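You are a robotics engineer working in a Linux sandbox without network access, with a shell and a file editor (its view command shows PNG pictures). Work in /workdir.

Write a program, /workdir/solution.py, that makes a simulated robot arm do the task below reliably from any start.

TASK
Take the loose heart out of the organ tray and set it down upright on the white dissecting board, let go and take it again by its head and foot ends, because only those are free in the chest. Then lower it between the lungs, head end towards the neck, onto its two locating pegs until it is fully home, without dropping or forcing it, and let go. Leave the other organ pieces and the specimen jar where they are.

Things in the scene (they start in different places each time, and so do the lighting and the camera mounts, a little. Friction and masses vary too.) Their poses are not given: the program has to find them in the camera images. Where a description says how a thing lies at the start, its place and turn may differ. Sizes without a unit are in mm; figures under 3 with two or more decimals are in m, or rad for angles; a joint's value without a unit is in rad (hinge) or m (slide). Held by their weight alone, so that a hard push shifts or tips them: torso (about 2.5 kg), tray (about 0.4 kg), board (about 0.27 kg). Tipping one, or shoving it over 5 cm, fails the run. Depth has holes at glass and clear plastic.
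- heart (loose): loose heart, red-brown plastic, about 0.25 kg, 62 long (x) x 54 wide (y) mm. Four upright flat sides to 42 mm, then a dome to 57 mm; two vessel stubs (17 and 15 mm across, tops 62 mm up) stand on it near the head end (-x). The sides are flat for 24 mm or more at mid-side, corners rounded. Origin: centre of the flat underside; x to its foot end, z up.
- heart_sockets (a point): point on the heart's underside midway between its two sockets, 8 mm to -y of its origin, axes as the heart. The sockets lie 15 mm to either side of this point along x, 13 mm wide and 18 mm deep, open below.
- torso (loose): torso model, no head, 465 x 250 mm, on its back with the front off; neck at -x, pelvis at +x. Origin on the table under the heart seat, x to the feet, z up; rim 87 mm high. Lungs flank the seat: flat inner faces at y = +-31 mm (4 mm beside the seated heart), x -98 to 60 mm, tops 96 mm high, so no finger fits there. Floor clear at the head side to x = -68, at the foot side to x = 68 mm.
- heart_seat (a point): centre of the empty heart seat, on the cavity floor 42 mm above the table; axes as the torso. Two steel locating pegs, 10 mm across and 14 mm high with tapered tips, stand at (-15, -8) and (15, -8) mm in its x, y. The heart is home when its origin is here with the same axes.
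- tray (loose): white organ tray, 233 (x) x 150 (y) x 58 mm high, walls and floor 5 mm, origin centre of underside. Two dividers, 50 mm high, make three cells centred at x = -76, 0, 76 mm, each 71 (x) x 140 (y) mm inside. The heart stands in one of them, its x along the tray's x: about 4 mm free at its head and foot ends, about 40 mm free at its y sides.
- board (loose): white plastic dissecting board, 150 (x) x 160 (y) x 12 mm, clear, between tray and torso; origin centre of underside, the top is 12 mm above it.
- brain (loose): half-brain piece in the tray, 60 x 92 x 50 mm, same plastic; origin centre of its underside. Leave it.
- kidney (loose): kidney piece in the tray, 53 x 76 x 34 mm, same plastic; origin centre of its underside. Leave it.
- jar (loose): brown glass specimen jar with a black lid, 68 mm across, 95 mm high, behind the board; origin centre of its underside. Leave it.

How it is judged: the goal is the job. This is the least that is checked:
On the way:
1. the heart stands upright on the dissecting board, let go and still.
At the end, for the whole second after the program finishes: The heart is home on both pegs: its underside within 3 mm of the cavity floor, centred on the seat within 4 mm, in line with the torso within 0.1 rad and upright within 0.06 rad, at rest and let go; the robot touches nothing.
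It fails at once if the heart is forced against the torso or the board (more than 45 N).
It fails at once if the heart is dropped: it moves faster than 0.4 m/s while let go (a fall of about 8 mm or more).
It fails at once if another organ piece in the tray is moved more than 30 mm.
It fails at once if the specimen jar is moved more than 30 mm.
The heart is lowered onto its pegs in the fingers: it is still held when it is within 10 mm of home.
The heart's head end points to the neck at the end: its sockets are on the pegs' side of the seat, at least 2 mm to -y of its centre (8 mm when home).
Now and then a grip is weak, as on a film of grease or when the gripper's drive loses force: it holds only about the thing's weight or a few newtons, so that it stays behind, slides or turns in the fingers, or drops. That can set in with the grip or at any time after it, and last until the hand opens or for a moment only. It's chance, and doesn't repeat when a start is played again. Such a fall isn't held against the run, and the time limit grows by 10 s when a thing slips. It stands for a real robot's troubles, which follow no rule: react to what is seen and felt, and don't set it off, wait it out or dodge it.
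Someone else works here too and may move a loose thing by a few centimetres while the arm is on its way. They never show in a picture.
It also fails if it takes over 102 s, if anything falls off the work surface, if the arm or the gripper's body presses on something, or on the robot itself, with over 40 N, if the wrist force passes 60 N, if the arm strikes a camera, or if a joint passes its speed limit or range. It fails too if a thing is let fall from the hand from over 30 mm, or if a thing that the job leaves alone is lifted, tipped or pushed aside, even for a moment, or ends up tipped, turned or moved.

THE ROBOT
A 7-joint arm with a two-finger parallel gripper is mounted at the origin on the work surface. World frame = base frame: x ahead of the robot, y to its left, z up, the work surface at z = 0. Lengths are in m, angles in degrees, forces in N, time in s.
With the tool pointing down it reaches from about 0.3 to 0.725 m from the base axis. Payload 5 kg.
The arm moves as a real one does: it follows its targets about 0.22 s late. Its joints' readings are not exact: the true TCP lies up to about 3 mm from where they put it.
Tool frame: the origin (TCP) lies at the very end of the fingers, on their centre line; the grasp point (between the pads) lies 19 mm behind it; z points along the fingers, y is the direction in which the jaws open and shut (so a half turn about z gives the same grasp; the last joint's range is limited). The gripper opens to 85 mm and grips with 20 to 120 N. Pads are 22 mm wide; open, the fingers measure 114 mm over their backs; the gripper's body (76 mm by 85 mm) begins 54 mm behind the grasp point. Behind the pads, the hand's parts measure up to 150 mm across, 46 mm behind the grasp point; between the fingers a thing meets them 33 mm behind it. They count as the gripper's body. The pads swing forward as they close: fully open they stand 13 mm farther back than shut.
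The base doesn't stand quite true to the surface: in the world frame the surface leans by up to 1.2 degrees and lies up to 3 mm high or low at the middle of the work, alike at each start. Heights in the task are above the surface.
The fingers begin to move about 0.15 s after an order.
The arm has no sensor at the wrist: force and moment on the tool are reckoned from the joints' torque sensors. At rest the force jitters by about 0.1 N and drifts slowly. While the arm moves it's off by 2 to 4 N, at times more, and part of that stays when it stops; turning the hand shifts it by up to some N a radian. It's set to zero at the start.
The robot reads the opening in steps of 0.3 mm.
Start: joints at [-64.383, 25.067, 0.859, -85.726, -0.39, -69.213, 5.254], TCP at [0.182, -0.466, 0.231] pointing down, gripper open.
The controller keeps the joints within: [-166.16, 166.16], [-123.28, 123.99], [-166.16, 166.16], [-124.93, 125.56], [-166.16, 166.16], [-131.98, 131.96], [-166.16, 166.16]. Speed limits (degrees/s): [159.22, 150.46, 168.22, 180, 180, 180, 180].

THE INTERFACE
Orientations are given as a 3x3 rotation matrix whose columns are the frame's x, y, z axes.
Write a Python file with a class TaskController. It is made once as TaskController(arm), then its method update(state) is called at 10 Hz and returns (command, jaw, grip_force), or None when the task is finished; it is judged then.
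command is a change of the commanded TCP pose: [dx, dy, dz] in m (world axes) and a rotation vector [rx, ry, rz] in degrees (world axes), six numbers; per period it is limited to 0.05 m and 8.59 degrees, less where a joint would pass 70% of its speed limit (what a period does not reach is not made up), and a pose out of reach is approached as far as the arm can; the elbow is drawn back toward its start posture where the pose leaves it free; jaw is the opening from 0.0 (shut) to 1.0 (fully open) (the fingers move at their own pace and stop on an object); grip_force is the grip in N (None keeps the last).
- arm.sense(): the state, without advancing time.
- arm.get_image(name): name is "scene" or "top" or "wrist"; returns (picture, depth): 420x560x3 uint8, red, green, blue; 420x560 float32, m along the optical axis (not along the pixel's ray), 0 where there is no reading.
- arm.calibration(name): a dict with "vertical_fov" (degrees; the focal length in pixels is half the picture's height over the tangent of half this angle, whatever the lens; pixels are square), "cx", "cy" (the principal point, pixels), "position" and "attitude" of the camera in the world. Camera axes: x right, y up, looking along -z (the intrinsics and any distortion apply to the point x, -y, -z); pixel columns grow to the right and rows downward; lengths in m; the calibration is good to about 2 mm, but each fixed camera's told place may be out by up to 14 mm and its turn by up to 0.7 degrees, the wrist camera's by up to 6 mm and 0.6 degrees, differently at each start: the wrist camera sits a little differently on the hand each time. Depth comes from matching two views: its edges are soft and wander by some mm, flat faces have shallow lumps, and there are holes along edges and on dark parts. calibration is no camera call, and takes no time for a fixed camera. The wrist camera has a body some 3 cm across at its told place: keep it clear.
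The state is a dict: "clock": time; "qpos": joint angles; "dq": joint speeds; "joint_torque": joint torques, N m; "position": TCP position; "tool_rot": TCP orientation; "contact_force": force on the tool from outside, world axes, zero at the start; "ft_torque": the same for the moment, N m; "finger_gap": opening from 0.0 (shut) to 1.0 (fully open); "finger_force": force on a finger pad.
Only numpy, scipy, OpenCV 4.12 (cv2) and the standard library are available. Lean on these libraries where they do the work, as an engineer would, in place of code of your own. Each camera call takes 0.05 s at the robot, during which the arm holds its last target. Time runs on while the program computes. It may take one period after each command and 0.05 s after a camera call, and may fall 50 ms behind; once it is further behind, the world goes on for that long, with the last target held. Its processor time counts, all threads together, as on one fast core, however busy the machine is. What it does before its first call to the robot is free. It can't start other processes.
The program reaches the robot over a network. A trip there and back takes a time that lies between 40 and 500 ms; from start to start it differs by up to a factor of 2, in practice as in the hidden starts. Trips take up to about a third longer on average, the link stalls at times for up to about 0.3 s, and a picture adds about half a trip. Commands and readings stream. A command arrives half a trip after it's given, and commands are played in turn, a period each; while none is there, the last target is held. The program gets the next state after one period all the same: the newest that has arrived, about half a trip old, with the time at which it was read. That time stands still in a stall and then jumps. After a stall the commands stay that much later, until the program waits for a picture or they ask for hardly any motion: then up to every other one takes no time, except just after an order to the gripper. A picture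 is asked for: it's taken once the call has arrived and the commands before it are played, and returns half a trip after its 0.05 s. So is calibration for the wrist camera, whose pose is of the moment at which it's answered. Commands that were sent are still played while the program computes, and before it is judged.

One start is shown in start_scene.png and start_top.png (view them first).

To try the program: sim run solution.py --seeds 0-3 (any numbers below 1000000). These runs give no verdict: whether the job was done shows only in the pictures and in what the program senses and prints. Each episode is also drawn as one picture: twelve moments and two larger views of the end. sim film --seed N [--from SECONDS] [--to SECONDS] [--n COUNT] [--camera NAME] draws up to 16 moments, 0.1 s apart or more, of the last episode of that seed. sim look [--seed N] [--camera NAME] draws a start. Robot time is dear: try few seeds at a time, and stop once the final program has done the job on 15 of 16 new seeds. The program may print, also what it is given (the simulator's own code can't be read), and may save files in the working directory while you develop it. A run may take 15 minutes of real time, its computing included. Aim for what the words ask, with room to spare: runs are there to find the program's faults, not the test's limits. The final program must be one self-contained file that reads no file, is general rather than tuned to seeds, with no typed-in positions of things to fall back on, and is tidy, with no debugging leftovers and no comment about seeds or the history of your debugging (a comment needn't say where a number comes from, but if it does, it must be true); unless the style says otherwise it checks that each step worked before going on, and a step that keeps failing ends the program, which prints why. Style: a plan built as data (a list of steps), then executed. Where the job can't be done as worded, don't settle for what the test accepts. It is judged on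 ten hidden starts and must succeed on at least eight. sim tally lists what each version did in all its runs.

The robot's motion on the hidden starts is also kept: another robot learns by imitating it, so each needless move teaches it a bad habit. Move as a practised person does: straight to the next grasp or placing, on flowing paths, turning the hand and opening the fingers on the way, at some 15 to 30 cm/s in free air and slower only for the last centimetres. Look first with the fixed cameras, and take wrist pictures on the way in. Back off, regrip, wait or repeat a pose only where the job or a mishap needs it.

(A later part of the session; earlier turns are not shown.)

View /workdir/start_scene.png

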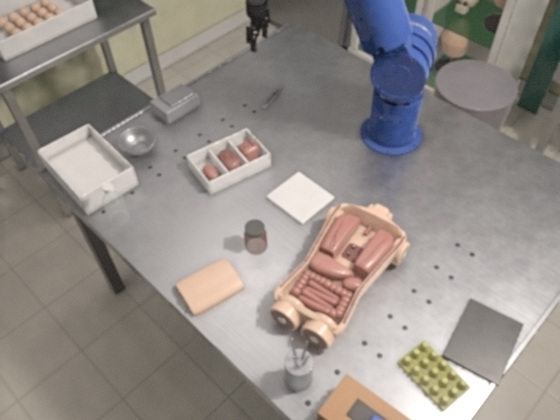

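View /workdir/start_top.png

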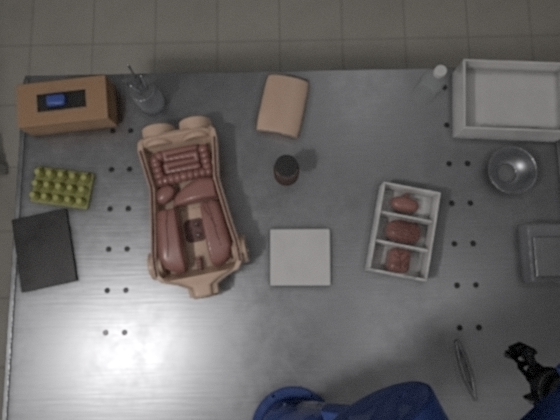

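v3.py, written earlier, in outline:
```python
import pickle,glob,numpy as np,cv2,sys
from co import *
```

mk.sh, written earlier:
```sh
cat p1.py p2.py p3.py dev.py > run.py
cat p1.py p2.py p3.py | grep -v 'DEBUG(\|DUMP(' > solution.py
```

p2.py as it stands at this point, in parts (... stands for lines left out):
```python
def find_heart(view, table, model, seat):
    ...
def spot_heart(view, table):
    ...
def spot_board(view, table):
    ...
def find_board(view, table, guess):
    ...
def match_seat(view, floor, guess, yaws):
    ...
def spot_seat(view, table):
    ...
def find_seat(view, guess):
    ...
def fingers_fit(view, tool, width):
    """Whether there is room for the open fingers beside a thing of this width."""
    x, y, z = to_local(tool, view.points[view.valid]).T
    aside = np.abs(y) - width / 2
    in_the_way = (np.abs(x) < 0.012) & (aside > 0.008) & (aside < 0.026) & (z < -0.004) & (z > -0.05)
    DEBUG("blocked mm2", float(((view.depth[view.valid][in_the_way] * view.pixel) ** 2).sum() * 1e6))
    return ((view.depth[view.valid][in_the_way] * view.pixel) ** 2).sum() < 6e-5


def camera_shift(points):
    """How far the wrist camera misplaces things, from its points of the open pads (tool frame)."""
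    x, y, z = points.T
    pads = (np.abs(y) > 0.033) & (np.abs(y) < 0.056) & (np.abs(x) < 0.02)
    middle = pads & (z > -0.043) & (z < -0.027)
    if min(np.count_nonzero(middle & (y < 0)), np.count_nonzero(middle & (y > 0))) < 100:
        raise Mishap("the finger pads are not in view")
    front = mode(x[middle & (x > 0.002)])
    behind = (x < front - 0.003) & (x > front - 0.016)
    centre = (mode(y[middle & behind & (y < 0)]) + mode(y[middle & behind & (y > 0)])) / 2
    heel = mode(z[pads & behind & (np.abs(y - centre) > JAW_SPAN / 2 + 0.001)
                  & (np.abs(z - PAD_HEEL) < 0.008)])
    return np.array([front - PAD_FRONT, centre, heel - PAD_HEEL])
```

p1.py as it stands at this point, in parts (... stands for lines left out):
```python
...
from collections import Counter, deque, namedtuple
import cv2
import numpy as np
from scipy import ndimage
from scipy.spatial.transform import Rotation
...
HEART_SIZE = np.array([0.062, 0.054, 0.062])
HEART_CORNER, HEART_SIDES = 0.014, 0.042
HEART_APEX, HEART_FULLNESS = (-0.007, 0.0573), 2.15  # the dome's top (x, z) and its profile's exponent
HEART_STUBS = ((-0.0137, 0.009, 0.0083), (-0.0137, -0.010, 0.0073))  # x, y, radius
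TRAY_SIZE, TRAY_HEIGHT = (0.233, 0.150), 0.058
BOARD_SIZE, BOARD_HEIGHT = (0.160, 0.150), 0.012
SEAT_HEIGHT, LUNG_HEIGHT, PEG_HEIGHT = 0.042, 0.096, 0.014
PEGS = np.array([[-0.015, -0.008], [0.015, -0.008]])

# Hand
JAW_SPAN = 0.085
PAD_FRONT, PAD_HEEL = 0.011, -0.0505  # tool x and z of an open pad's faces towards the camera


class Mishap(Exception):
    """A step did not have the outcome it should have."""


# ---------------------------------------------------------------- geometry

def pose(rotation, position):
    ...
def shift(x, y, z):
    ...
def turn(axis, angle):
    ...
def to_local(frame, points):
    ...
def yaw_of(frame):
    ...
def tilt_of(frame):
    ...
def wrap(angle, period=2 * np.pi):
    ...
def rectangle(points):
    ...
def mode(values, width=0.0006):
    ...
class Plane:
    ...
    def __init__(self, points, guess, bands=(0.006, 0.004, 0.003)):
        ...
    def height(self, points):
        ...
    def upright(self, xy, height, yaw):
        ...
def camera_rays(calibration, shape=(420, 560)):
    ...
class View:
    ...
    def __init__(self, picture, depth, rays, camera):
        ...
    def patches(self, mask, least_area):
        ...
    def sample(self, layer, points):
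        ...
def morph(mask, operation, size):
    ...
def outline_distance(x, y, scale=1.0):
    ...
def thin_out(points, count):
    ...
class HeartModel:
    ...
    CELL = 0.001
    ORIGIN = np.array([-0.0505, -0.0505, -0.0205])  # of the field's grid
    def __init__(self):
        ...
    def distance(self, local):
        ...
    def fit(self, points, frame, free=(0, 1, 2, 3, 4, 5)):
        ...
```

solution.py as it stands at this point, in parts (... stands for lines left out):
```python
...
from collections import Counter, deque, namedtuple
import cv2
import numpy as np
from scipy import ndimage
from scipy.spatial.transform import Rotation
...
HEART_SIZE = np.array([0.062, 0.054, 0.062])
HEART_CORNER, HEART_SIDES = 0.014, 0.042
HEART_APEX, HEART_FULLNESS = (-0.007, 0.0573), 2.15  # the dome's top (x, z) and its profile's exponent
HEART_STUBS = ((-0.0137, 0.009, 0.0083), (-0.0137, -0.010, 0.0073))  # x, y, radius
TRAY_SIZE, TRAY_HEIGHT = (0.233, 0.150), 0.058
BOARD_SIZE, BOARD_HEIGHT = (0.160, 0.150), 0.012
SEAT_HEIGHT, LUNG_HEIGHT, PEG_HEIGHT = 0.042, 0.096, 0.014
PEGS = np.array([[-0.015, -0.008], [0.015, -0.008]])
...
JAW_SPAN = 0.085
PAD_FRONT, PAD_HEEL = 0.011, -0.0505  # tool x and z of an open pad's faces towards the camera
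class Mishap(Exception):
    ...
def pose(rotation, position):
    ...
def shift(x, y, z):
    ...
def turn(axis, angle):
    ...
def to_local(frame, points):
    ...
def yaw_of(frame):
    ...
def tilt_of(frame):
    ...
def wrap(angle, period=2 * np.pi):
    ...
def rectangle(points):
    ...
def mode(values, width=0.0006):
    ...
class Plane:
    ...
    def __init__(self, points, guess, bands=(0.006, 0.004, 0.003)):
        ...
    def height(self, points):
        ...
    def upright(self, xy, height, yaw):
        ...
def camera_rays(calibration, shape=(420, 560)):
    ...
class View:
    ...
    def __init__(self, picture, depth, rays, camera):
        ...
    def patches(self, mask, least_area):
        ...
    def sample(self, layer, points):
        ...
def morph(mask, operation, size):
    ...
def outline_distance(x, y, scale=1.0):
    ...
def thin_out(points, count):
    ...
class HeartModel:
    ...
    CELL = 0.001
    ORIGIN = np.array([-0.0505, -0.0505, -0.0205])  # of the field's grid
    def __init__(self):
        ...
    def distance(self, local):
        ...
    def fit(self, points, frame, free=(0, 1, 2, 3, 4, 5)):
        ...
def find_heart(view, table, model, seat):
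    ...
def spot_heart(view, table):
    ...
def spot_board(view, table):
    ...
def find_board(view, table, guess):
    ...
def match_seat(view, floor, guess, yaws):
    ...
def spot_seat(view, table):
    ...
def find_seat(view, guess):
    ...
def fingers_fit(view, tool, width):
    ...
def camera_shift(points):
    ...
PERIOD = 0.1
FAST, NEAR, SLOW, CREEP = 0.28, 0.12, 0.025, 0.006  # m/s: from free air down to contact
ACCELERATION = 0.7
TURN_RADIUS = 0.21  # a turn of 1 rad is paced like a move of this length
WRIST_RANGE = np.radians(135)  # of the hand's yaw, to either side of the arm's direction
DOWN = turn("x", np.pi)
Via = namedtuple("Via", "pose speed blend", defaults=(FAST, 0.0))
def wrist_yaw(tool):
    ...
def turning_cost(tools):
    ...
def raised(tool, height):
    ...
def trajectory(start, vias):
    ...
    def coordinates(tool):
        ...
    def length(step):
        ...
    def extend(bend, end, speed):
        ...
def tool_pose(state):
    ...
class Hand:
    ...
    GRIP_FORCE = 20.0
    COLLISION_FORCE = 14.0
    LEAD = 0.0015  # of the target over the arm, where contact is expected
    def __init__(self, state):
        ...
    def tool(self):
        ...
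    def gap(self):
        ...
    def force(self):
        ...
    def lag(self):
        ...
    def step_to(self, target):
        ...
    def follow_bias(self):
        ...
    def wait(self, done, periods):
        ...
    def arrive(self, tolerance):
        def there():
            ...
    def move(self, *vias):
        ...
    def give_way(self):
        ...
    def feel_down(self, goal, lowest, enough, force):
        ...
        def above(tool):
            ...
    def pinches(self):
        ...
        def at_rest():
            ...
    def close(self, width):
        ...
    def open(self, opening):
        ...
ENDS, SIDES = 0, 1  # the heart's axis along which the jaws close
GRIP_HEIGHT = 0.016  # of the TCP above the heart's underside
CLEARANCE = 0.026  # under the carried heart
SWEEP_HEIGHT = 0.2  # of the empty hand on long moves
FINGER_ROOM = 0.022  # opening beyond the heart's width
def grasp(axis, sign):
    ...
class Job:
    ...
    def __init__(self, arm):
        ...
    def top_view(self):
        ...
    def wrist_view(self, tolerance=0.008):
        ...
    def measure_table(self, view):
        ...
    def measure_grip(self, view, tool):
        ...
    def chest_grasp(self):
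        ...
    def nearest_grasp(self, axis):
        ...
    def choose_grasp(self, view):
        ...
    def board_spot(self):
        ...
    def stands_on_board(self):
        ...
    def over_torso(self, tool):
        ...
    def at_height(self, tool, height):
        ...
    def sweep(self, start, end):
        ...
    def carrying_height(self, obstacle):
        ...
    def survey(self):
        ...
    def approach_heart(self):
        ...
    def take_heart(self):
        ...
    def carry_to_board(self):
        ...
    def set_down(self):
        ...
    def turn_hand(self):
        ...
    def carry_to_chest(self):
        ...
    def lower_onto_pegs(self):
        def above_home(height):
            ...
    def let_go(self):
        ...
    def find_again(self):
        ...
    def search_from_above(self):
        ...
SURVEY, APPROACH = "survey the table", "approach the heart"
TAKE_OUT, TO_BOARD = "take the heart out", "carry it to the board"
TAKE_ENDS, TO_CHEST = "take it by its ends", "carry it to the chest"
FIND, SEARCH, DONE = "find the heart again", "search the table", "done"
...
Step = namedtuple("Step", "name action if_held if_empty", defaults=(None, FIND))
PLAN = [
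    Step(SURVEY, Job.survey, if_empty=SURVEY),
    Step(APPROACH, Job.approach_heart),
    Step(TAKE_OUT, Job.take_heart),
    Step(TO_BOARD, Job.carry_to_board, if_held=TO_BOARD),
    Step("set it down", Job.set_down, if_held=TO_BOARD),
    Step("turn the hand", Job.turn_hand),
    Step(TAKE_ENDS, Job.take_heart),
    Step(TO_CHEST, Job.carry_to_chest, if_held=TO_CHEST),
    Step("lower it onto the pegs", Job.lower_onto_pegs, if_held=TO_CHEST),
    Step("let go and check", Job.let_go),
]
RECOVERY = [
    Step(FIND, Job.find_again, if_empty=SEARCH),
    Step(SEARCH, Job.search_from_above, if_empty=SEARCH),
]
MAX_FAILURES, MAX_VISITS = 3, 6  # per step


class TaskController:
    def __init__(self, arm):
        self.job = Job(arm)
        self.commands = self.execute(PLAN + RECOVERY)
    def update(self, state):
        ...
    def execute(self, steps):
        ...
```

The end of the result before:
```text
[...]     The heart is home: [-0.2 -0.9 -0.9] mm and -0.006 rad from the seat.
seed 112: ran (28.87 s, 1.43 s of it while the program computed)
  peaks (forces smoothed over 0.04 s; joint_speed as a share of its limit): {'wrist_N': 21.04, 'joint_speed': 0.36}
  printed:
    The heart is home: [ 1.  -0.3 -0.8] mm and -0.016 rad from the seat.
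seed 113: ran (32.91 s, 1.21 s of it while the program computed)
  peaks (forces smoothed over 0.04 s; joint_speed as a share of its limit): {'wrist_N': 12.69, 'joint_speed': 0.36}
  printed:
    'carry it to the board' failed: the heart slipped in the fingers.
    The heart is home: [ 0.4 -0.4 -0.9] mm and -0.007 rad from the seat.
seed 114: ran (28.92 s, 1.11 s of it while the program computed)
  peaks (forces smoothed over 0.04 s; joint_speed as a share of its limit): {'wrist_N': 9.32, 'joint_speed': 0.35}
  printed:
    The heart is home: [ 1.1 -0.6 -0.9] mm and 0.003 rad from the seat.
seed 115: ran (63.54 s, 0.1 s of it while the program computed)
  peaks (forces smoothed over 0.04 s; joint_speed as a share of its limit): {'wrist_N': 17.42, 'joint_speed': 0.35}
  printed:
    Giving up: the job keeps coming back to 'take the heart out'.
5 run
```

```bash
cd /workdir; cp pics/film_*_115.png f115.png; sim film --seed 115 --from 7 --to 22 --n 16 --camera wrist; sed 's/MAX_FAILURES, MAX_VISITS = 3, 6/MAX_FAILURES, MAX_VISITS = 3, 1/' run.py > r1.py; sim run r1.py --seeds 115
```

View /workdir/f115.png

```text
picture: /workdir/pics/part_2_115.png
seed 115: ran (15.9 s, 0.12 s of it while the program computed)
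  peaks (forces smoothed over 0.04 s; joint_speed as a share of its limit): {'wrist_N': 3.29, 'joint_speed': 0.35}
  printed:
    0.1 survey the table
    0.1 approach the heart
    4.4 shift [ 1.4 -0.5 -7.5] table [ 20.9   4.3 -26.4]
    4.4 heart [563.8 317.   -7.9]/[ 0.3 -1.2 -4.6] [99.7 72.3 70.7 69.7]
    4.4 blocked mm2 0.00
    4.4 take the heart out
    6.6 carry it to the board
    9.1 grip 0.98 [ 0.4  0.  -0.4]/[-0.   0.3 -0. ] [ 0.4  0.2 -0.4]/[1.2 0.2 1.2]
    9.1 top error [ 4.7 -3.9] [ 5.9 -0.8]
    9.1 set it down
    11.4 board height 0.97 [-0.6  0.5  0.5]
    11.8 turn the hand
    14.2 heart [452.4  22.8  -0.9]/[ 0.2 -1.2  1.9] [100.   72.7  66.7  64.3]
    14.2 on board [ 2.5 -1.2  0.1]/[ 0.   0.  -0.3]
    14.2 heart [452.4  22.8  -0.9]/[ 0.2 -1.2  1.9] [100.   72.7  66.7  64.3]
    14.2 blocked mm2 80.69
    14.2 blocked mm2 6.30
    Giving up: the job keeps coming back to 'take the heart out'.
    /workdir/d/r9533.pkl
seed 115 drawn, picture: /workdir/pics/film_43_115.png
1 run
```

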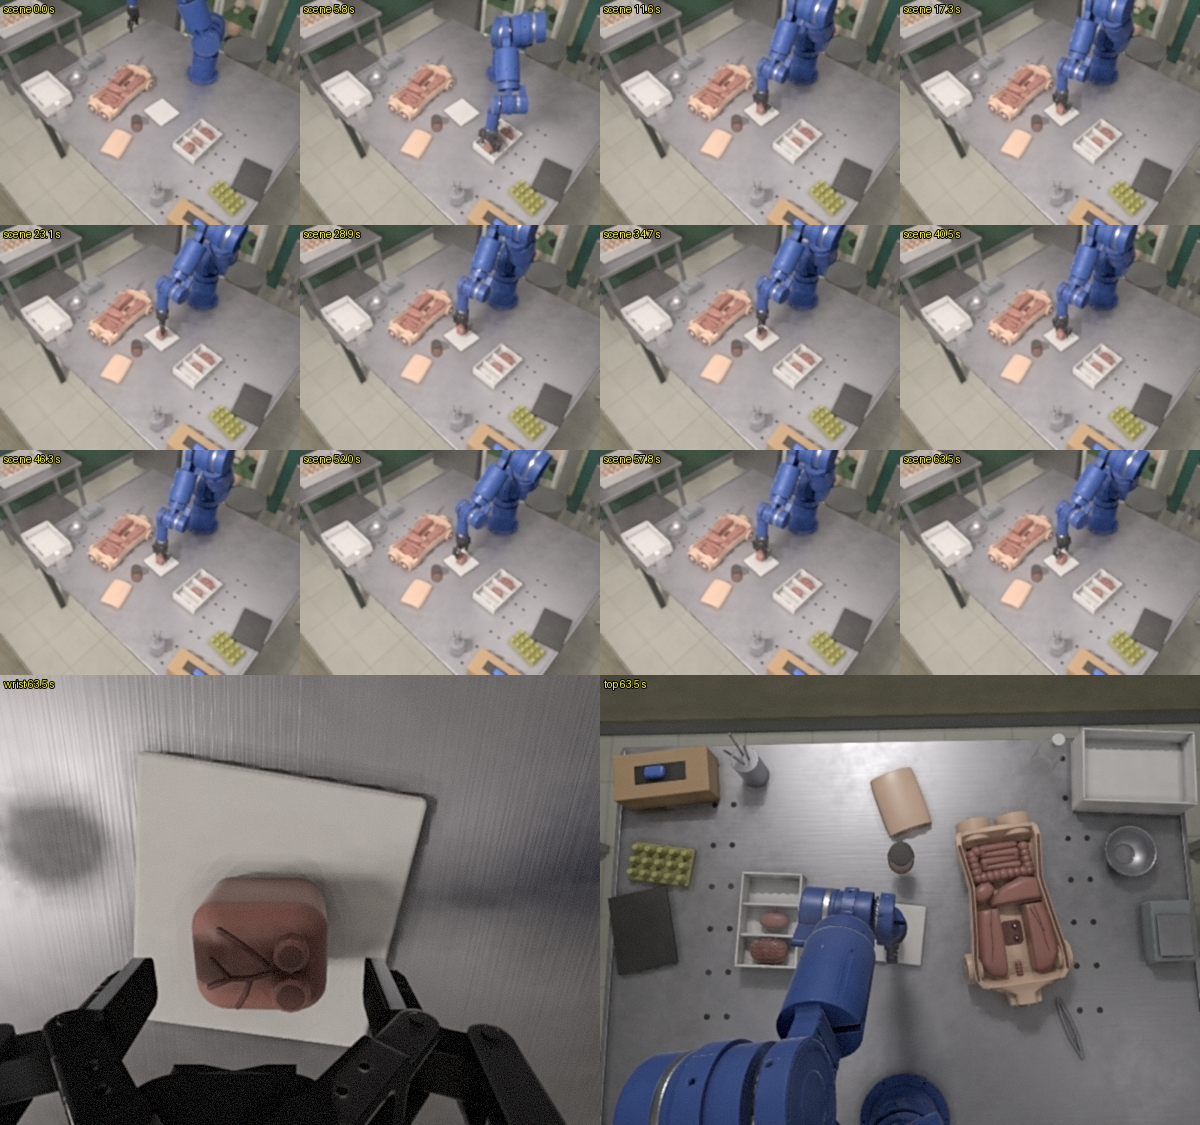

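```bash
cd /workdir; cat > t5.py <<'E'
exec(open('p1.py').read()+open('p2.py').read())
import pickle,glob
from v3 import sc
np.set_printoptions(precision=1,suppress=True,linewidth=200)
M=pose(np.array([[-9.70466400e-05,9.49858089e-01,3.12681308e-01],[1,3.3e-06,3.00292459e-04],[2.84198019e-04,3.12681323e-01,-9.49858047e-01]]),[0.08008,0.01621,-0.14234])
C=[]
for fn in sorted(glob.glob('d/r*.pkl')):
    d=pickle.load(open(fn,'rb'))
    n,im,dep,s0,s1=d['pics'][1]; v=View(im,dep,d['wr'],M); P=v.points[v.valid&(v.depth<.17)]
    C.append((fn,P))
pickle.dump(C,open('fing.pkl','wb'))
ims=[]
for fn,P in C:
    e=camera_shift(P); Q=P-[e[0],e[1],0]; x,y,z=Q.T
    face=(abs(y+.0425)<.001)&(abs(x)<.008)&(z>-.045)&(z<0)
    fr=(abs(x-.011)<.001)&(abs(abs(y)-.046)<.003)&(z>-.045)&(z<0)
    print(fn,e*1e3,'tip-heel',np.array([np.percentile(z[face],95),np.percentile(z[fr],95)])*1e3-e[2]*1e3)
    if fn[3:-4] in('9533','13684','13690','20872'):
        col=cv2.applyColorMap(np.clip((x+.02)/.04*255,0,255).astype('u1')[:,None],cv2.COLORMAP_TURBO)[:,0]
        ims.append(np.hstack([sc(Q,1,2,(-.07,-.07),(.07,0),col=col),sc(Q[(y<-.043)&(y>-.056)],0,2,(-.03,-.07),(.03,0)),sc(Q[(y>.043)&(y<.056)],0,2,(-.03,-.07),(.03,0))]))
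cv2.imwrite('a.png',np.vstack(ims))
E
python3 t5.py
```

View /workdir/a.png

```text
d/r10044.pkl [-3.5  2.1 -3.2] tip-heel [-15.3 -18.5]
d/r10045.pkl [-2.8 -4.1 -1.8] tip-heel [-16.7 -19.6]
d/r11733.pkl [-0.5 -1.7 -2. ] tip-heel [-15.6 -19.5]
d/r11734.pkl [-0.1  1.9 -5.4] tip-heel [-16.6 -18.7]
d/r13681.pkl [-0.6  2.2 -1.8] tip-heel [-15.5 -19. ]
d/r13682.pkl [-1.7 -2.3 -1.5] tip-heel [-15.2 -19.4]
d/r13684.pkl [-4.7 -4.   2.7] tip-heel [-16.8 -18.9]
d/r13690.pkl [-5.8  1.3  2.3] tip-heel [-16.5 -19.3]
d/r15399.pkl [ 1.6 -0.4 -4.4] tip-heel [-15.9 -17.8]
d/r15491.pkl [-0.1  2.8 -3.7] tip-heel [-16.3 -18.9]
d/r19817.pkl [-3.1  1.4 -1.6] tip-heel [-16.  -18.9]
d/r20872.pkl [ 0.8 -5.4 -4.8] tip-heel [-15. -18.]
d/r22398.pkl [-0.7  2.1 -1.9] tip-heel [-15.2 -18.2]
d/r3764.pkl [-5.   0.7  0.5] tip-heel [-16.1 -18.9]
d/r5595.pkl [-3.5  2.  -3.5] tip-heel [-15.3 -18.6]
d/r5596.pkl [-2.8 -4.  -1.7] tip-heel [-15.4 -18.3]
d/r7211.pkl [ 0.1  0.2 -3.2] tip-heel [-15.7 -18.7]
d/r7213.pkl [ 0.8 -0.1  3.5] tip-heel [-17.1 -19.6]
d/r7214.pkl [3.6 1.3 2.4] tip-heel [-16.8 -19.4]
d/r9533.pkl [ 1.4 -0.5 -7.5] tip-heel [-4.6 -6.7]
```

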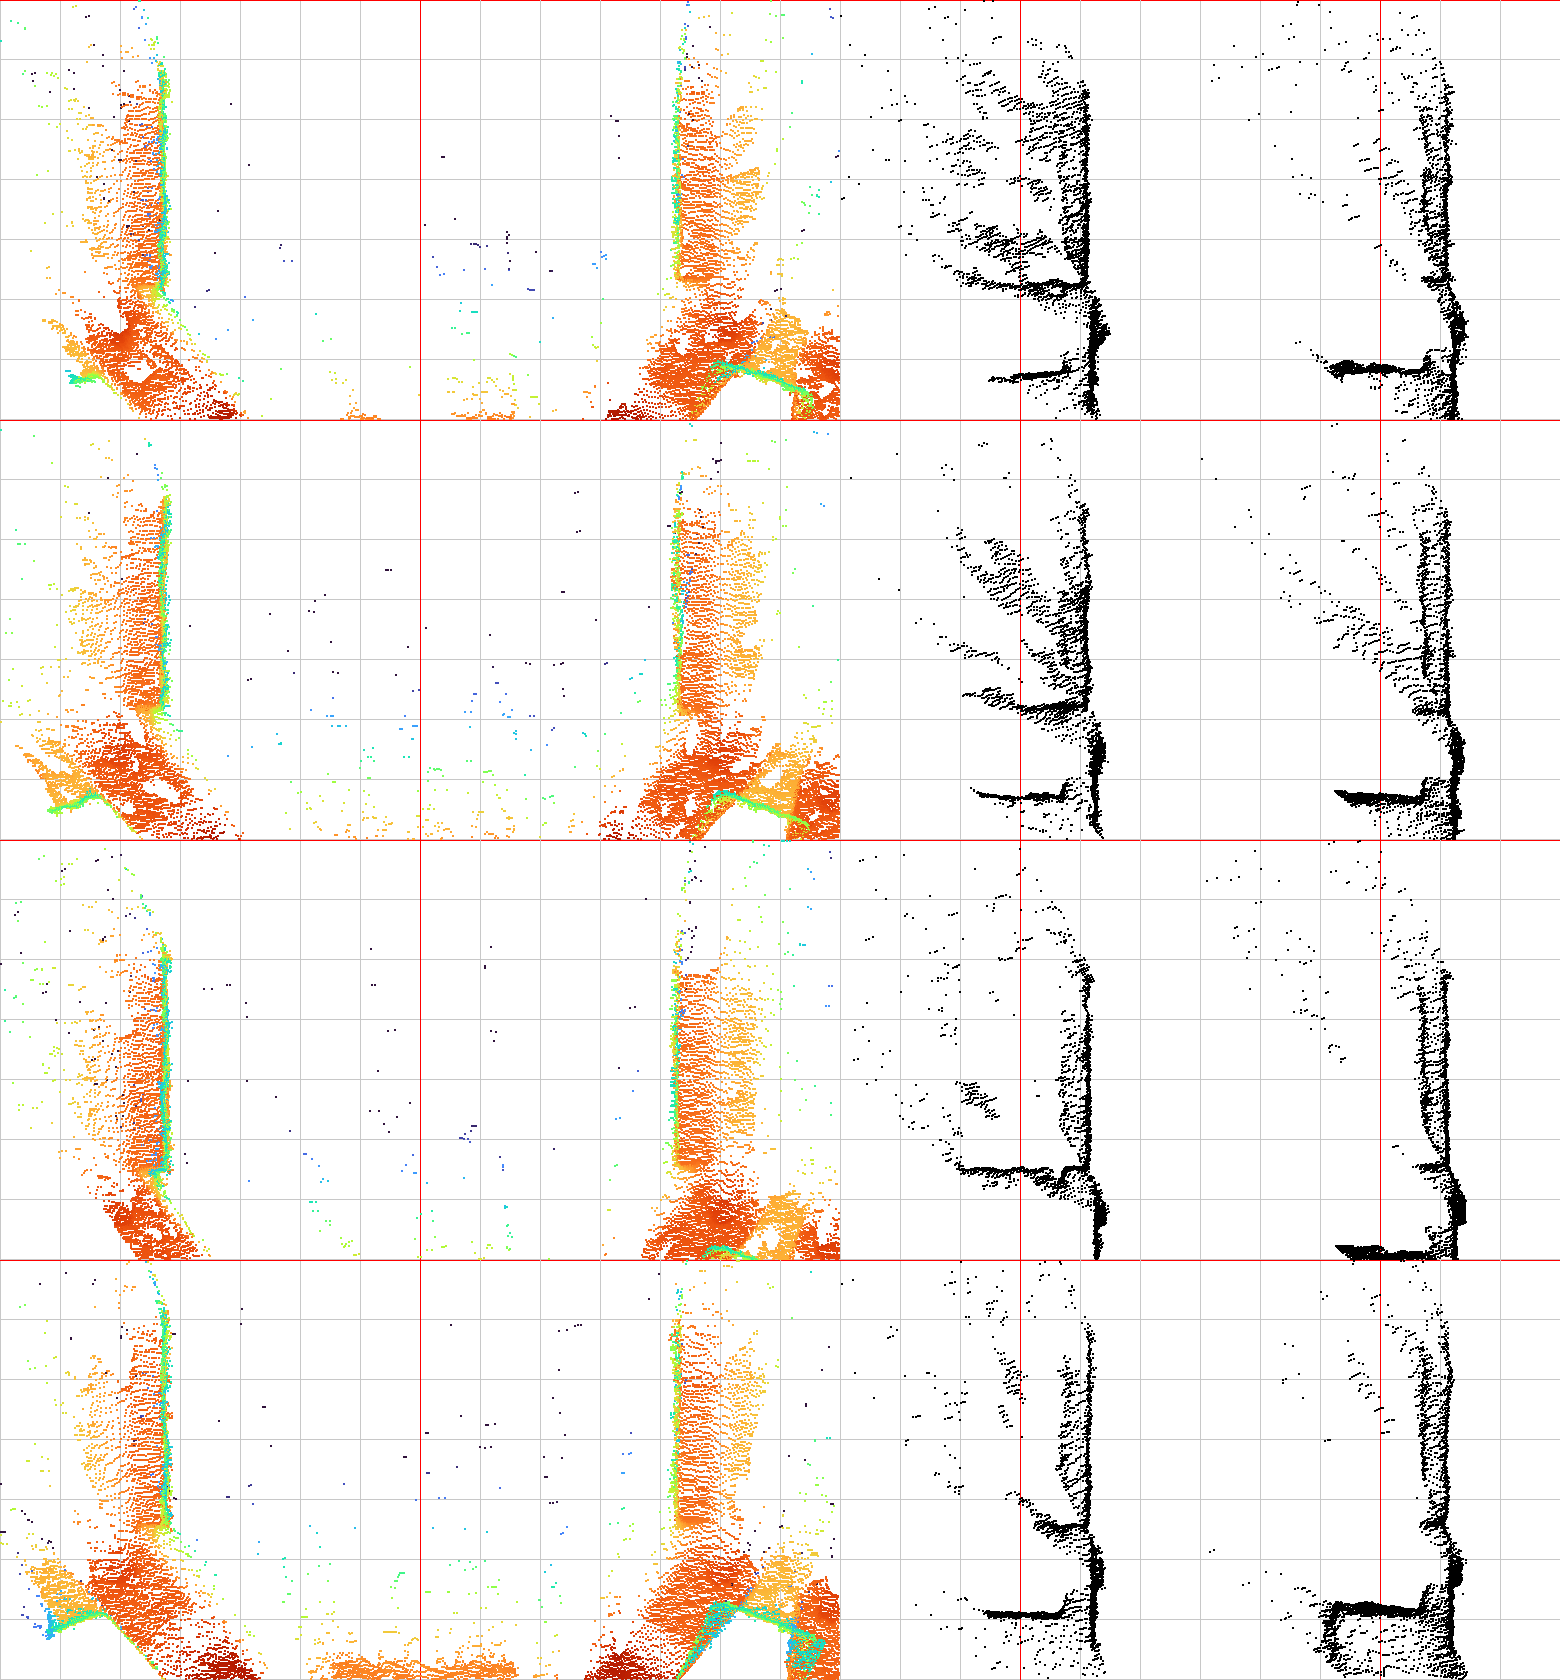

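```bash
cd /workdir; python3 - <<'E'
def rep(fn,*pairs):
    s=open(fn).read()
    for a,b in pairs:
        assert a in s,a
        s=s.replace(a,b)
    open(fn,'w').write(s)
rep('p2.py',('''    heel = mode(z[pads & behind & (np.abs(y - centre) > JAW_SPAN / 2 + 0.001)
                  & (np.abs(z - PAD_HEEL) < 0.008)])
''','''    # The blurred tips tell the pads' sharp heels from the knuckles behind them.
    tip = np.percentile(z[pads & (np.abs(x - front) < 0.001) & (z > -0.045) & (z < 0)], 95)
    heel = mode(z[pads & behind & (np.abs(y - centre) > JAW_SPAN / 2 + 0.001)
                  & (np.abs(z - tip + PAD_SHARP_LENGTH) < 0.004)])
'''),("(z < -0.004) & (z > -0.05)","(z < -0.004) & (z > -0.042)"))
rep('p1.py',("faces towards the camera\n","faces towards the camera\nPAD_SHARP_LENGTH = 0.0315  # from the heel to where the depth picture begins to blur the tip\n"))
E
sh mk.sh; python3 t5.py; python3 - <<'E'
exec(open('/workdir/p1.py').read()+open('/workdir/p2.py').read())
import pickle
rng=np.random.default_rng(0); worst=0
for fn,P in pickle.load(open('/workdir/fing.pkl','rb')):
    e=camera_shift(P)
    for i in range(40):
        s=rng.normal(size=3); s*=.0075/np.linalg.norm(s)
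        worst=max(worst,abs(camera_shift(P-e+s)-s).max())
print('worst error under 7.5 mm shifts, mm',worst*1e3)
E
```

```text
d/r10044.pkl [-3.5  2.1 -3.3] tip-heel [-15.3 -18.5]
d/r10045.pkl [-2.8 -4.1 -1.8] tip-heel [-16.8 -19.7]
d/r11733.pkl [-0.5 -1.7 -2. ] tip-heel [-15.6 -19.5]
d/r11734.pkl [-0.1  1.9 -5.3] tip-heel [-16.7 -18.8]
d/r13681.pkl [-0.6  2.2 -1.8] tip-heel [-15.5 -19. ]
d/r13682.pkl [-1.7 -2.3 -1.4] tip-heel [-15.3 -19.4]
d/r13684.pkl [-4.7 -4.   2.7] tip-heel [-16.8 -19. ]
d/r13690.pkl [-5.8  1.3  2.3] tip-heel [-16.4 -19.3]
d/r15399.pkl [ 1.6 -0.4 -4.4] tip-heel [-15.9 -17.8]
d/r15491.pkl [-0.1  2.8 -3.7] tip-heel [-16.3 -18.9]
d/r19817.pkl [-3.1  1.4 -1.6] tip-heel [-16.  -18.9]
d/r20872.pkl [ 0.8 -5.4 -4.8] tip-heel [-15. -18.]
d/r22398.pkl [-0.7  2.1 -1.9] tip-heel [-15.2 -18.1]
d/r3764.pkl [-5.   0.7  0.6] tip-heel [-16.2 -19. ]
d/r5595.pkl [-3.5  2.  -3.5] tip-heel [-15.3 -18.6]
d/r5596.pkl [-2.8 -4.  -1.7] tip-heel [-15.4 -18.4]
d/r7211.pkl [ 0.1  0.2 -3.2] tip-heel [-15.7 -18.7]
d/r7213.pkl [ 0.8 -0.1  3.4] tip-heel [-17.  -19.6]
d/r7214.pkl [3.6 1.3 2.4] tip-heel [-16.8 -19.3]
d/r9533.pkl [ 1.4 -0.5  5.9] tip-heel [-18. -20.]
worst error under 7.5 mm shifts, mm 0.33196647516451316
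```

```bash
cd /workdir; sim film --seed 113 --from 6.5 --to 11 --n 16 --camera wrist; cp $(ls -t pics/part_*_113.png | head -1) f113.png; sim run solution.py --seeds 115 | grep -v drawn; sim run solution.py --seeds 200-207 | grep -v drawn
```

View /workdir/f113.png

```text
picture: /workdir/pics/part_3_113.png
seed 115: ran (26.94 s, 0.23 s of it while the program computed)
  peaks (forces smoothed over 0.04 s; joint_speed as a share of its limit): {'wrist_N': 4.85, 'joint_speed': 0.35}
  printed:
    The heart is home: [ 1.3 -1.2 -1.3] mm and -0.003 rad from the seat.
1 run
seed 200: ran (26.2 s, 0.25 s of it while the program computed)
  peaks (forces smoothed over 0.04 s; joint_speed as a share of its limit): {'wrist_N': 14.1, 'joint_speed': 0.36}
  printed:
    The heart is home: [ 0.4 -0.2 -0.7] mm and -0.028 rad from the seat.
seed 201: ran (25.6 s, 0.66 s of it while the program computed)
  peaks (forces smoothed over 0.04 s; joint_speed as a share of its limit): {'wrist_N': 14.44, 'joint_speed': 0.36}
  printed:
    The heart is home: [ 0.5 -1.  -0.3] mm and -0.005 rad from the seat.
seed 202: ran (27.57 s, 0.67 s of it while the program computed)
  peaks (forces smoothed over 0.04 s; joint_speed as a share of its limit): {'wrist_N': 10.26, 'joint_speed': 0.37}
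  printed:
    The heart is home: [ 0.6  2.  -1.1] mm and -0.012 rad from the seat.
seed 203: ran (26.0 s, 0.39 s of it while the program computed)
  peaks (forces smoothed over 0.04 s; joint_speed as a share of its limit): {'wrist_N': 14.4, 'joint_speed': 0.36}; upsets: ['board was moved 23 mm at 6.4 s']
  printed:
    The heart is home: [ 0.2 -0.7 -1.7] mm and -0.012 rad from the seat.
seed 204: ran (26.85 s, 0.19 s of it while the program computed)
  peaks (forces smoothed over 0.04 s; joint_speed as a share of its limit): {'wrist_N': 21.3, 'joint_speed': 0.37}
  printed:
    The heart is home: [-0.5  0.3  0.2] mm and 0.005 rad from the seat.
seed 205: ran (26.35 s, 0.53 s of it while the program computed)
  peaks (forces smoothed over 0.04 s; joint_speed as a share of its limit): {'wrist_N': 19.74, 'joint_speed': 0.37}; upsets: ['board was moved 21 mm at 6.9 s']
  printed:
    The heart is home: [ 0.2 -0.2 -1. ] mm and 0.013 rad from the seat.
seed 206: ran (26.23 s, 0.42 s of it while the program computed)
  peaks (forces smoothed over 0.04 s; joint_speed as a share of its limit): {'wrist_N': 10.1, 'joint_speed': 0.36}; upsets: ['board was moved 22 mm at 6.6 s']
  printed:
    The heart is home: [ 0.8 -1.2 -0.7] mm and -0.009 rad from the seat.
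seed 207: ran (26.27 s, 0.57 s of it while the program computed)
  peaks (forces smoothed over 0.04 s; joint_speed as a share of its limit): {'wrist_N': 14.73, 'joint_speed': 0.36}; upsets: ['board was moved 16 mm at 4.7 s']
  printed:
    The heart is home: [-1.1  0.2 -1.1] mm and -0.009 rad from the seat.
8 run
```

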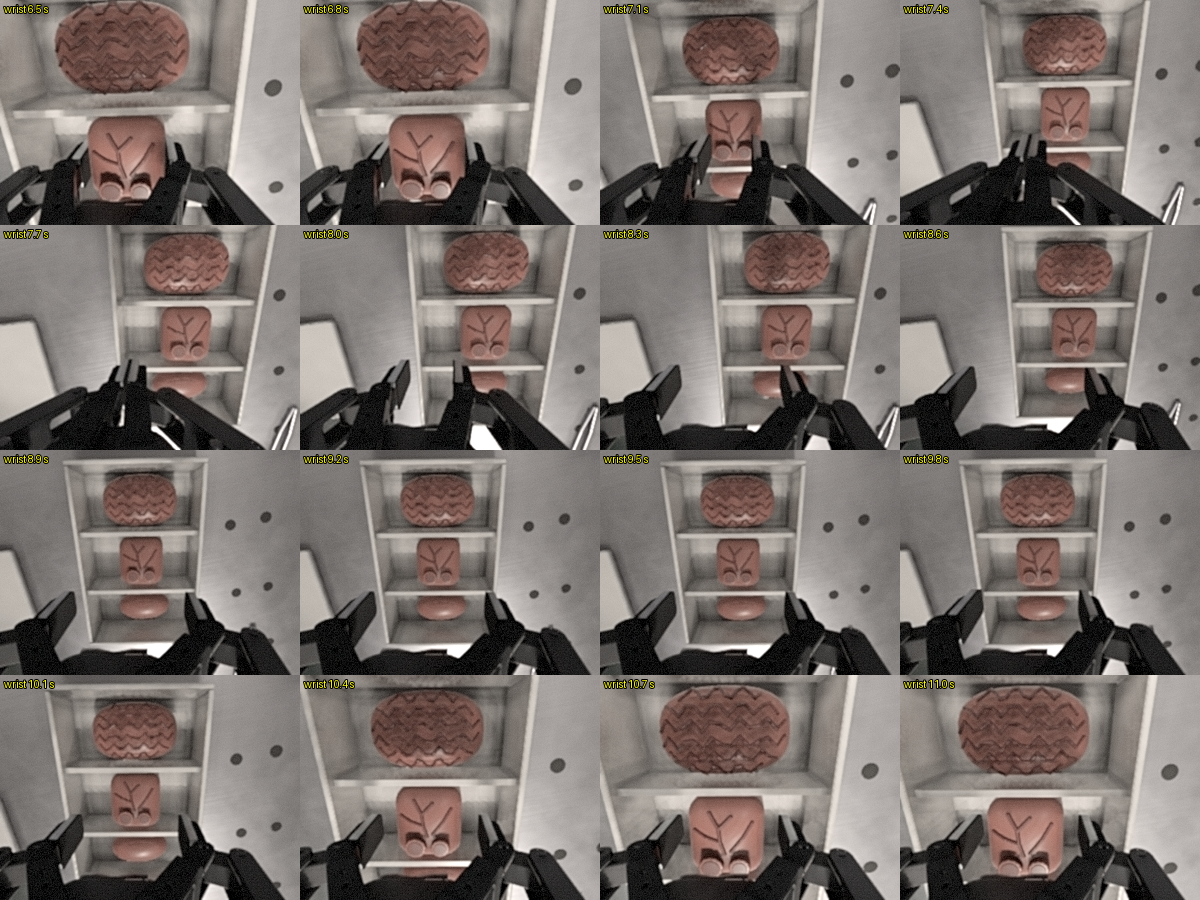

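```bash
cd /workdir; sim run solution.py --seeds 208-215 | grep -v drawn; sim tally | tail -8; grep -n -i 'debug\|dump\|seed\|open(' solution.py; python3 - <<'E'
import cv2,glob,numpy as np
t=[cv2.resize(cv2.imread(sorted(glob.glob('/workdir/pics/film_*_%d.png'%s))[-1])[675:],(800,300)) for s in range(200,216)]
cv2.imwrite('/workdir/a.png',np.vstack([np.hstack(t[i:i+2]) for i in range(0,16,2)]))
E
```

View /workdir/a.png

```text
seed 208: ran (25.32 s, 0.17 s of it while the program computed)
  peaks (forces smoothed over 0.04 s; joint_speed as a share of its limit): {'wrist_N': 12.36, 'joint_speed': 0.36}
  printed:
    The heart is home: [ 0.6  0.  -0.9] mm and -0.022 rad from the seat.
seed 209: ran (28.01 s, 0.46 s of it while the program computed)
  peaks (forces smoothed over 0.04 s; joint_speed as a share of its limit): {'wrist_N': 11.07, 'joint_speed': 0.36}
  printed:
    The heart is home: [ 1.2 -0.2 -0.2] mm and 0.002 rad from the seat.
seed 210: ran (26.43 s, 0.28 s of it while the program computed)
  peaks (forces smoothed over 0.04 s; joint_speed as a share of its limit): {'wrist_N': 7.4, 'joint_speed': 0.36}; upsets: ['board was moved 23 mm at 2.9 s']
  printed:
    The heart is home: [ 1.3 -0.7 -1.1] mm and 0.002 rad from the seat.
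seed 211: ran (27.75 s, 0.22 s of it while the program computed)
  peaks (forces smoothed over 0.04 s; joint_speed as a share of its limit): {'wrist_N': 14.19, 'joint_speed': 0.37}; upsets: ['board was moved 22 mm at 6.8 s']
  printed:
    The heart is home: [-0.   0.2 -0.3] mm and -0.009 rad from the seat.
seed 212: ran (27.12 s, 0.21 s of it while the program computed)
  peaks (forces smoothed over 0.04 s; joint_speed as a share of its limit): {'wrist_N': 10.33, 'joint_speed': 0.36}
  printed:
    The heart is home: [ 0.9 -0.  -0.3] mm and 0.005 rad from the seat.
seed 213: ran (29.49 s, 1.12 s of it while the program computed)
  peaks (forces smoothed over 0.04 s; joint_speed as a share of its limit): {'wrist_N': 5.13, 'joint_speed': 0.36}
  printed:
    The heart is home: [ 0.7 -0.9 -1.1] mm and 0.010 rad from the seat.
seed 214: ran (27.02 s, 0.22 s of it while the program computed)
  peaks (forces smoothed over 0.04 s; joint_speed as a share of its limit): {'wrist_N': 9.86, 'joint_speed': 0.36}; upsets: ['board was moved 24 mm at 3.9 s']
  printed:
    The heart is home: [-0.1 -0.5 -0.5] mm and 0.004 rad from the seat.
seed 215: ran (30.7 s, 1.4 s of it while the program computed)
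  peaks (forces smoothed over 0.04 s; joint_speed as a share of its limit): {'wrist_N': 12.36, 'joint_speed': 0.37}; upsets: ['board was moved 25 mm at 11.4 s']
  printed:
    'carry it to the board' failed: the heart slipped in the fingers.
    The heart is home: [-1.  -1.2 -0.5] mm and -0.014 rad from the seat.
8 run
version 5, run.py: 4 runs, on seeds 0-1,6-7; peak wrist force 20 N, highest fall 0 mm, largest shift of a thing to be left alone 0 mm
version 6, run.py: 6 runs, on seeds 8-13; peak wrist force 33 N, highest fall 0 mm, largest shift of a thing to be left alone 0 mm
version 7, rA.py: 1 runs, on seeds 14; peak wrist force 27 N, highest fall 0 mm, largest shift of a thing to be left alone 0 mm
version 8, rB.py: 1 runs, on seeds 15; peak wrist force 25 N, highest fall 0 mm, largest shift of a thing to be left alone 0 mm
version 9, rC.py: 1 runs, on seeds 9; peak wrist force 27 N, highest fall 0 mm, largest shift of a thing to be left alone 0 mm
version 10, solution.py: 16 runs, on seeds 100-115; peak wrist force 24 N, highest fall 0 mm, largest shift of a thing to be left alone 0 mm
version 11, r1.py: 1 runs, on seeds 115; peak wrist force 3 N, highest fall 0 mm, largest shift of a thing to be left alone 0 mm
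version 12, solution.py as it stands: 17 runs, on seeds 115,200-215; peak wrist force 21 N, highest fall 0 mm, largest shift of a thing to be left alone 1 mm
559:    def open(self, opening):
754:        yield from self.hand.open(JAW_SPAN)
797:        yield from self.hand.open(HEART_SIZE[ENDS] + 0.018)
817:        yield from self.hand.open(JAW_SPAN)
```

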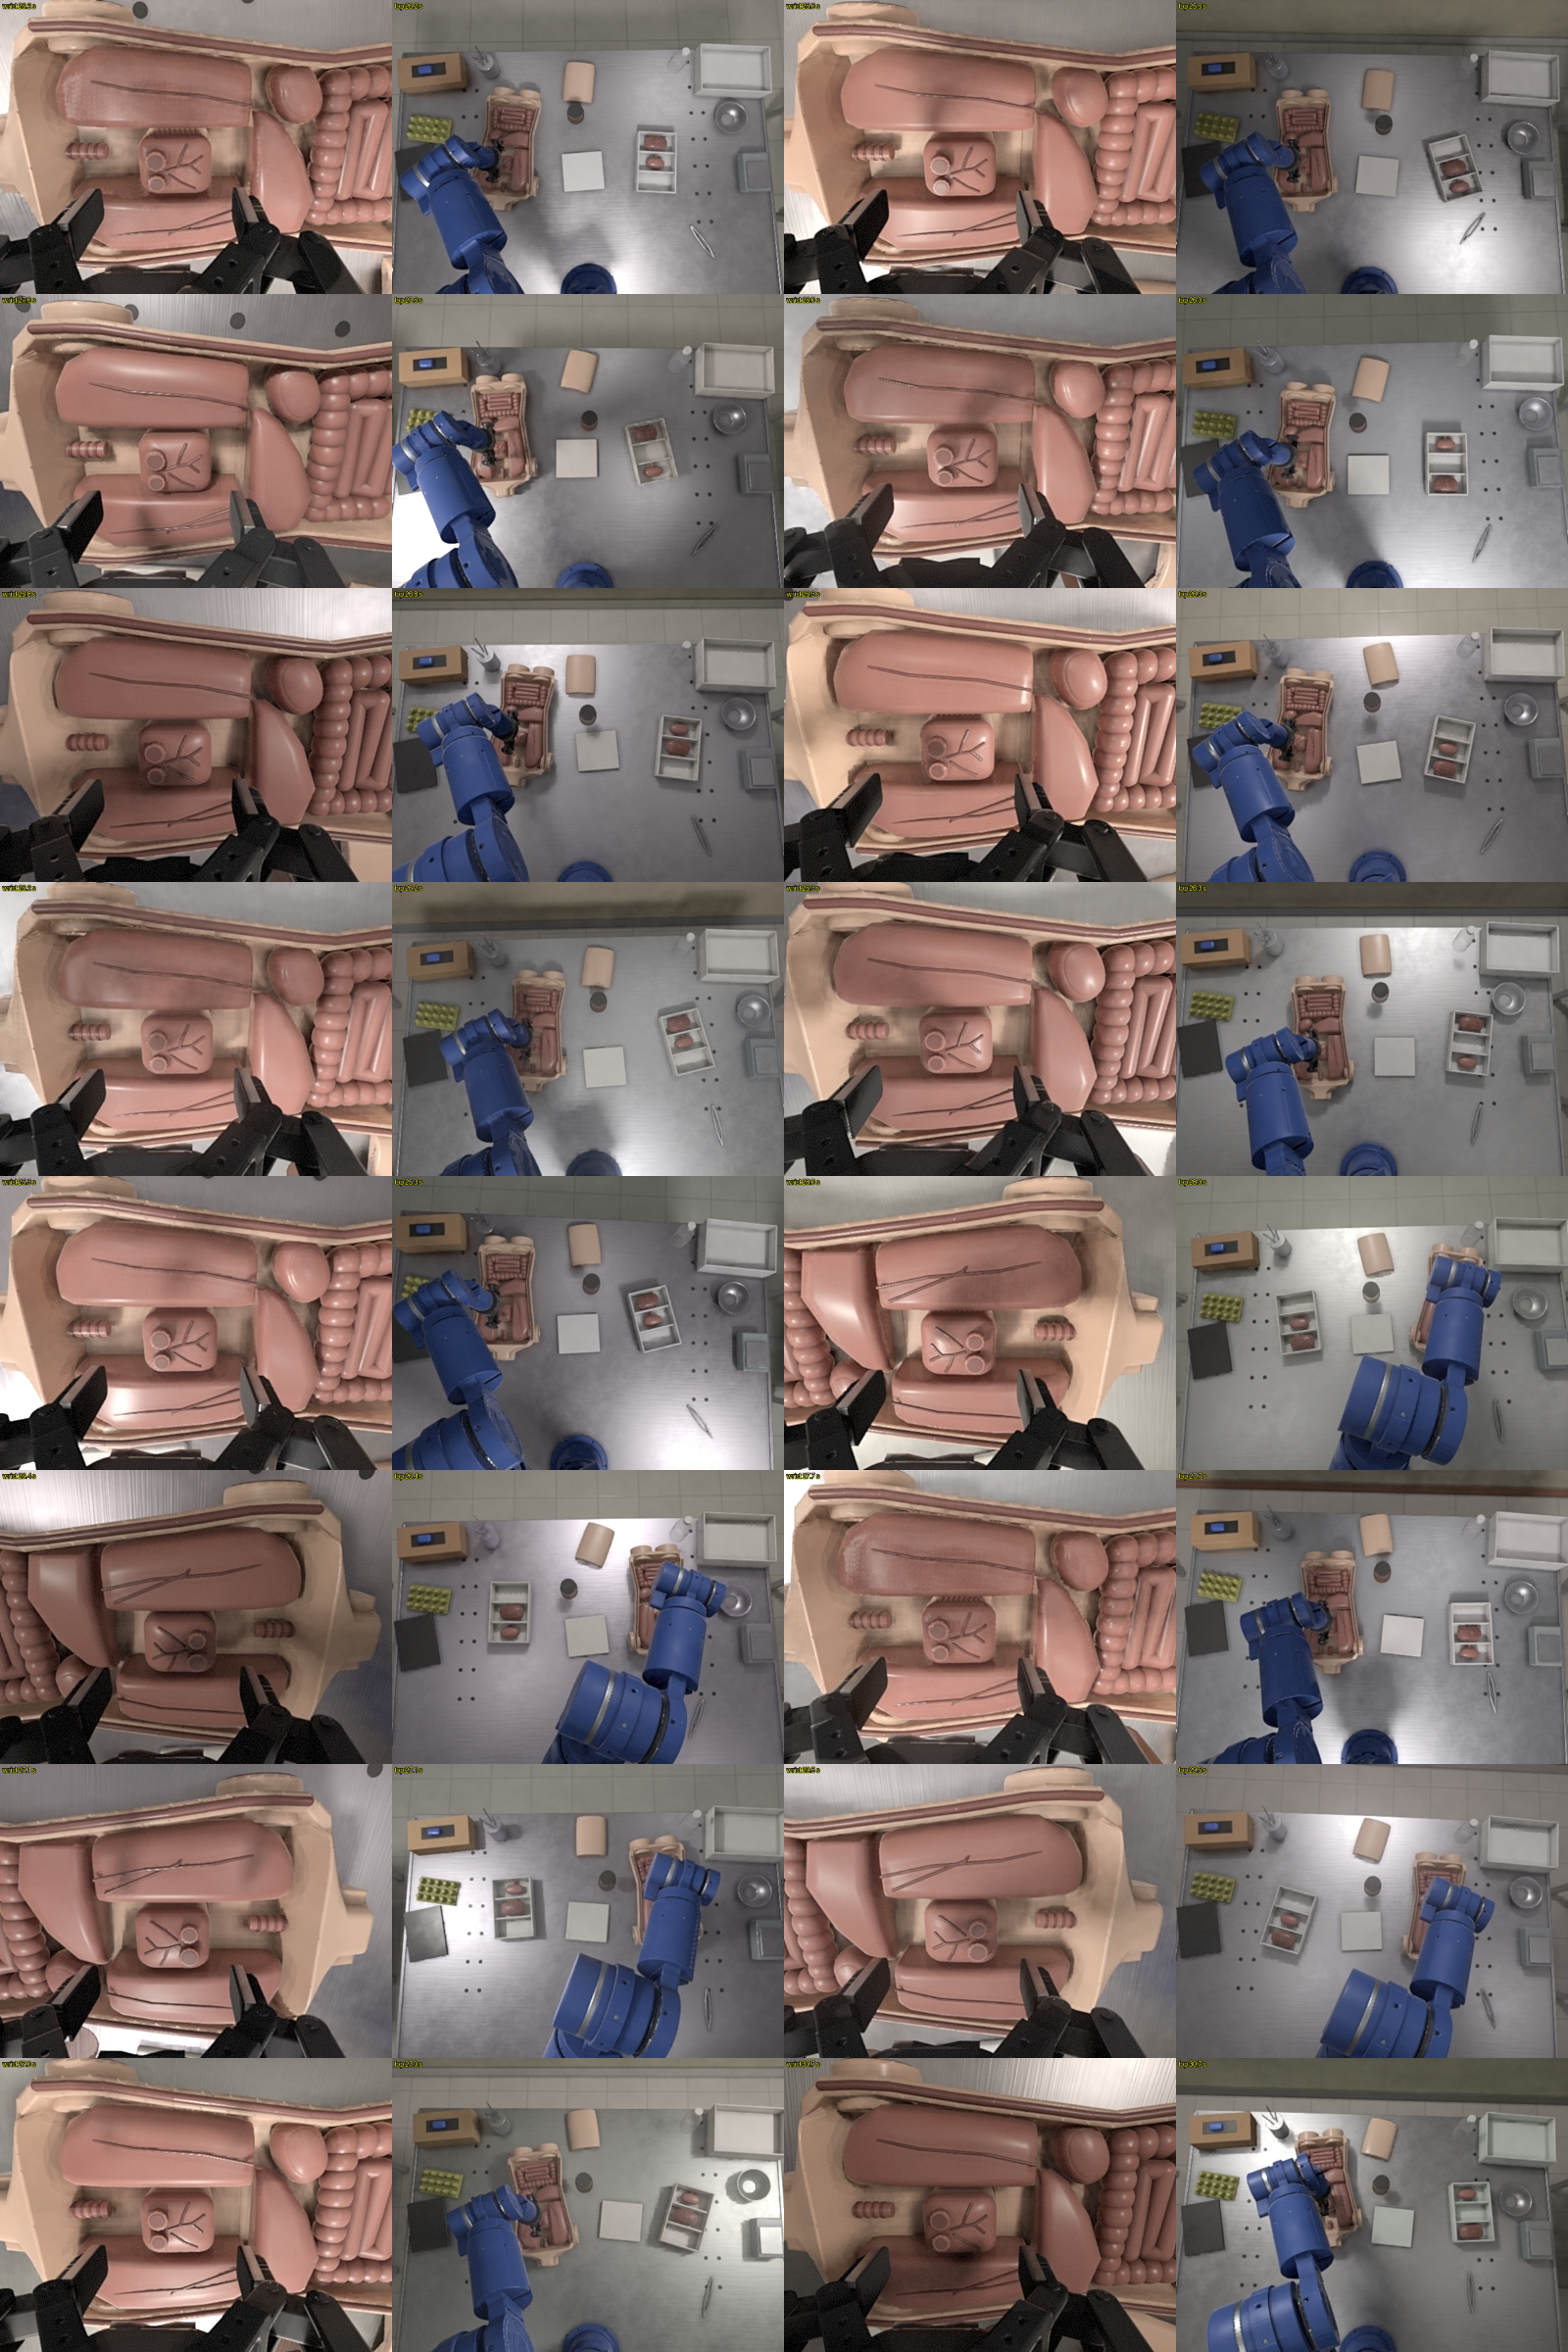

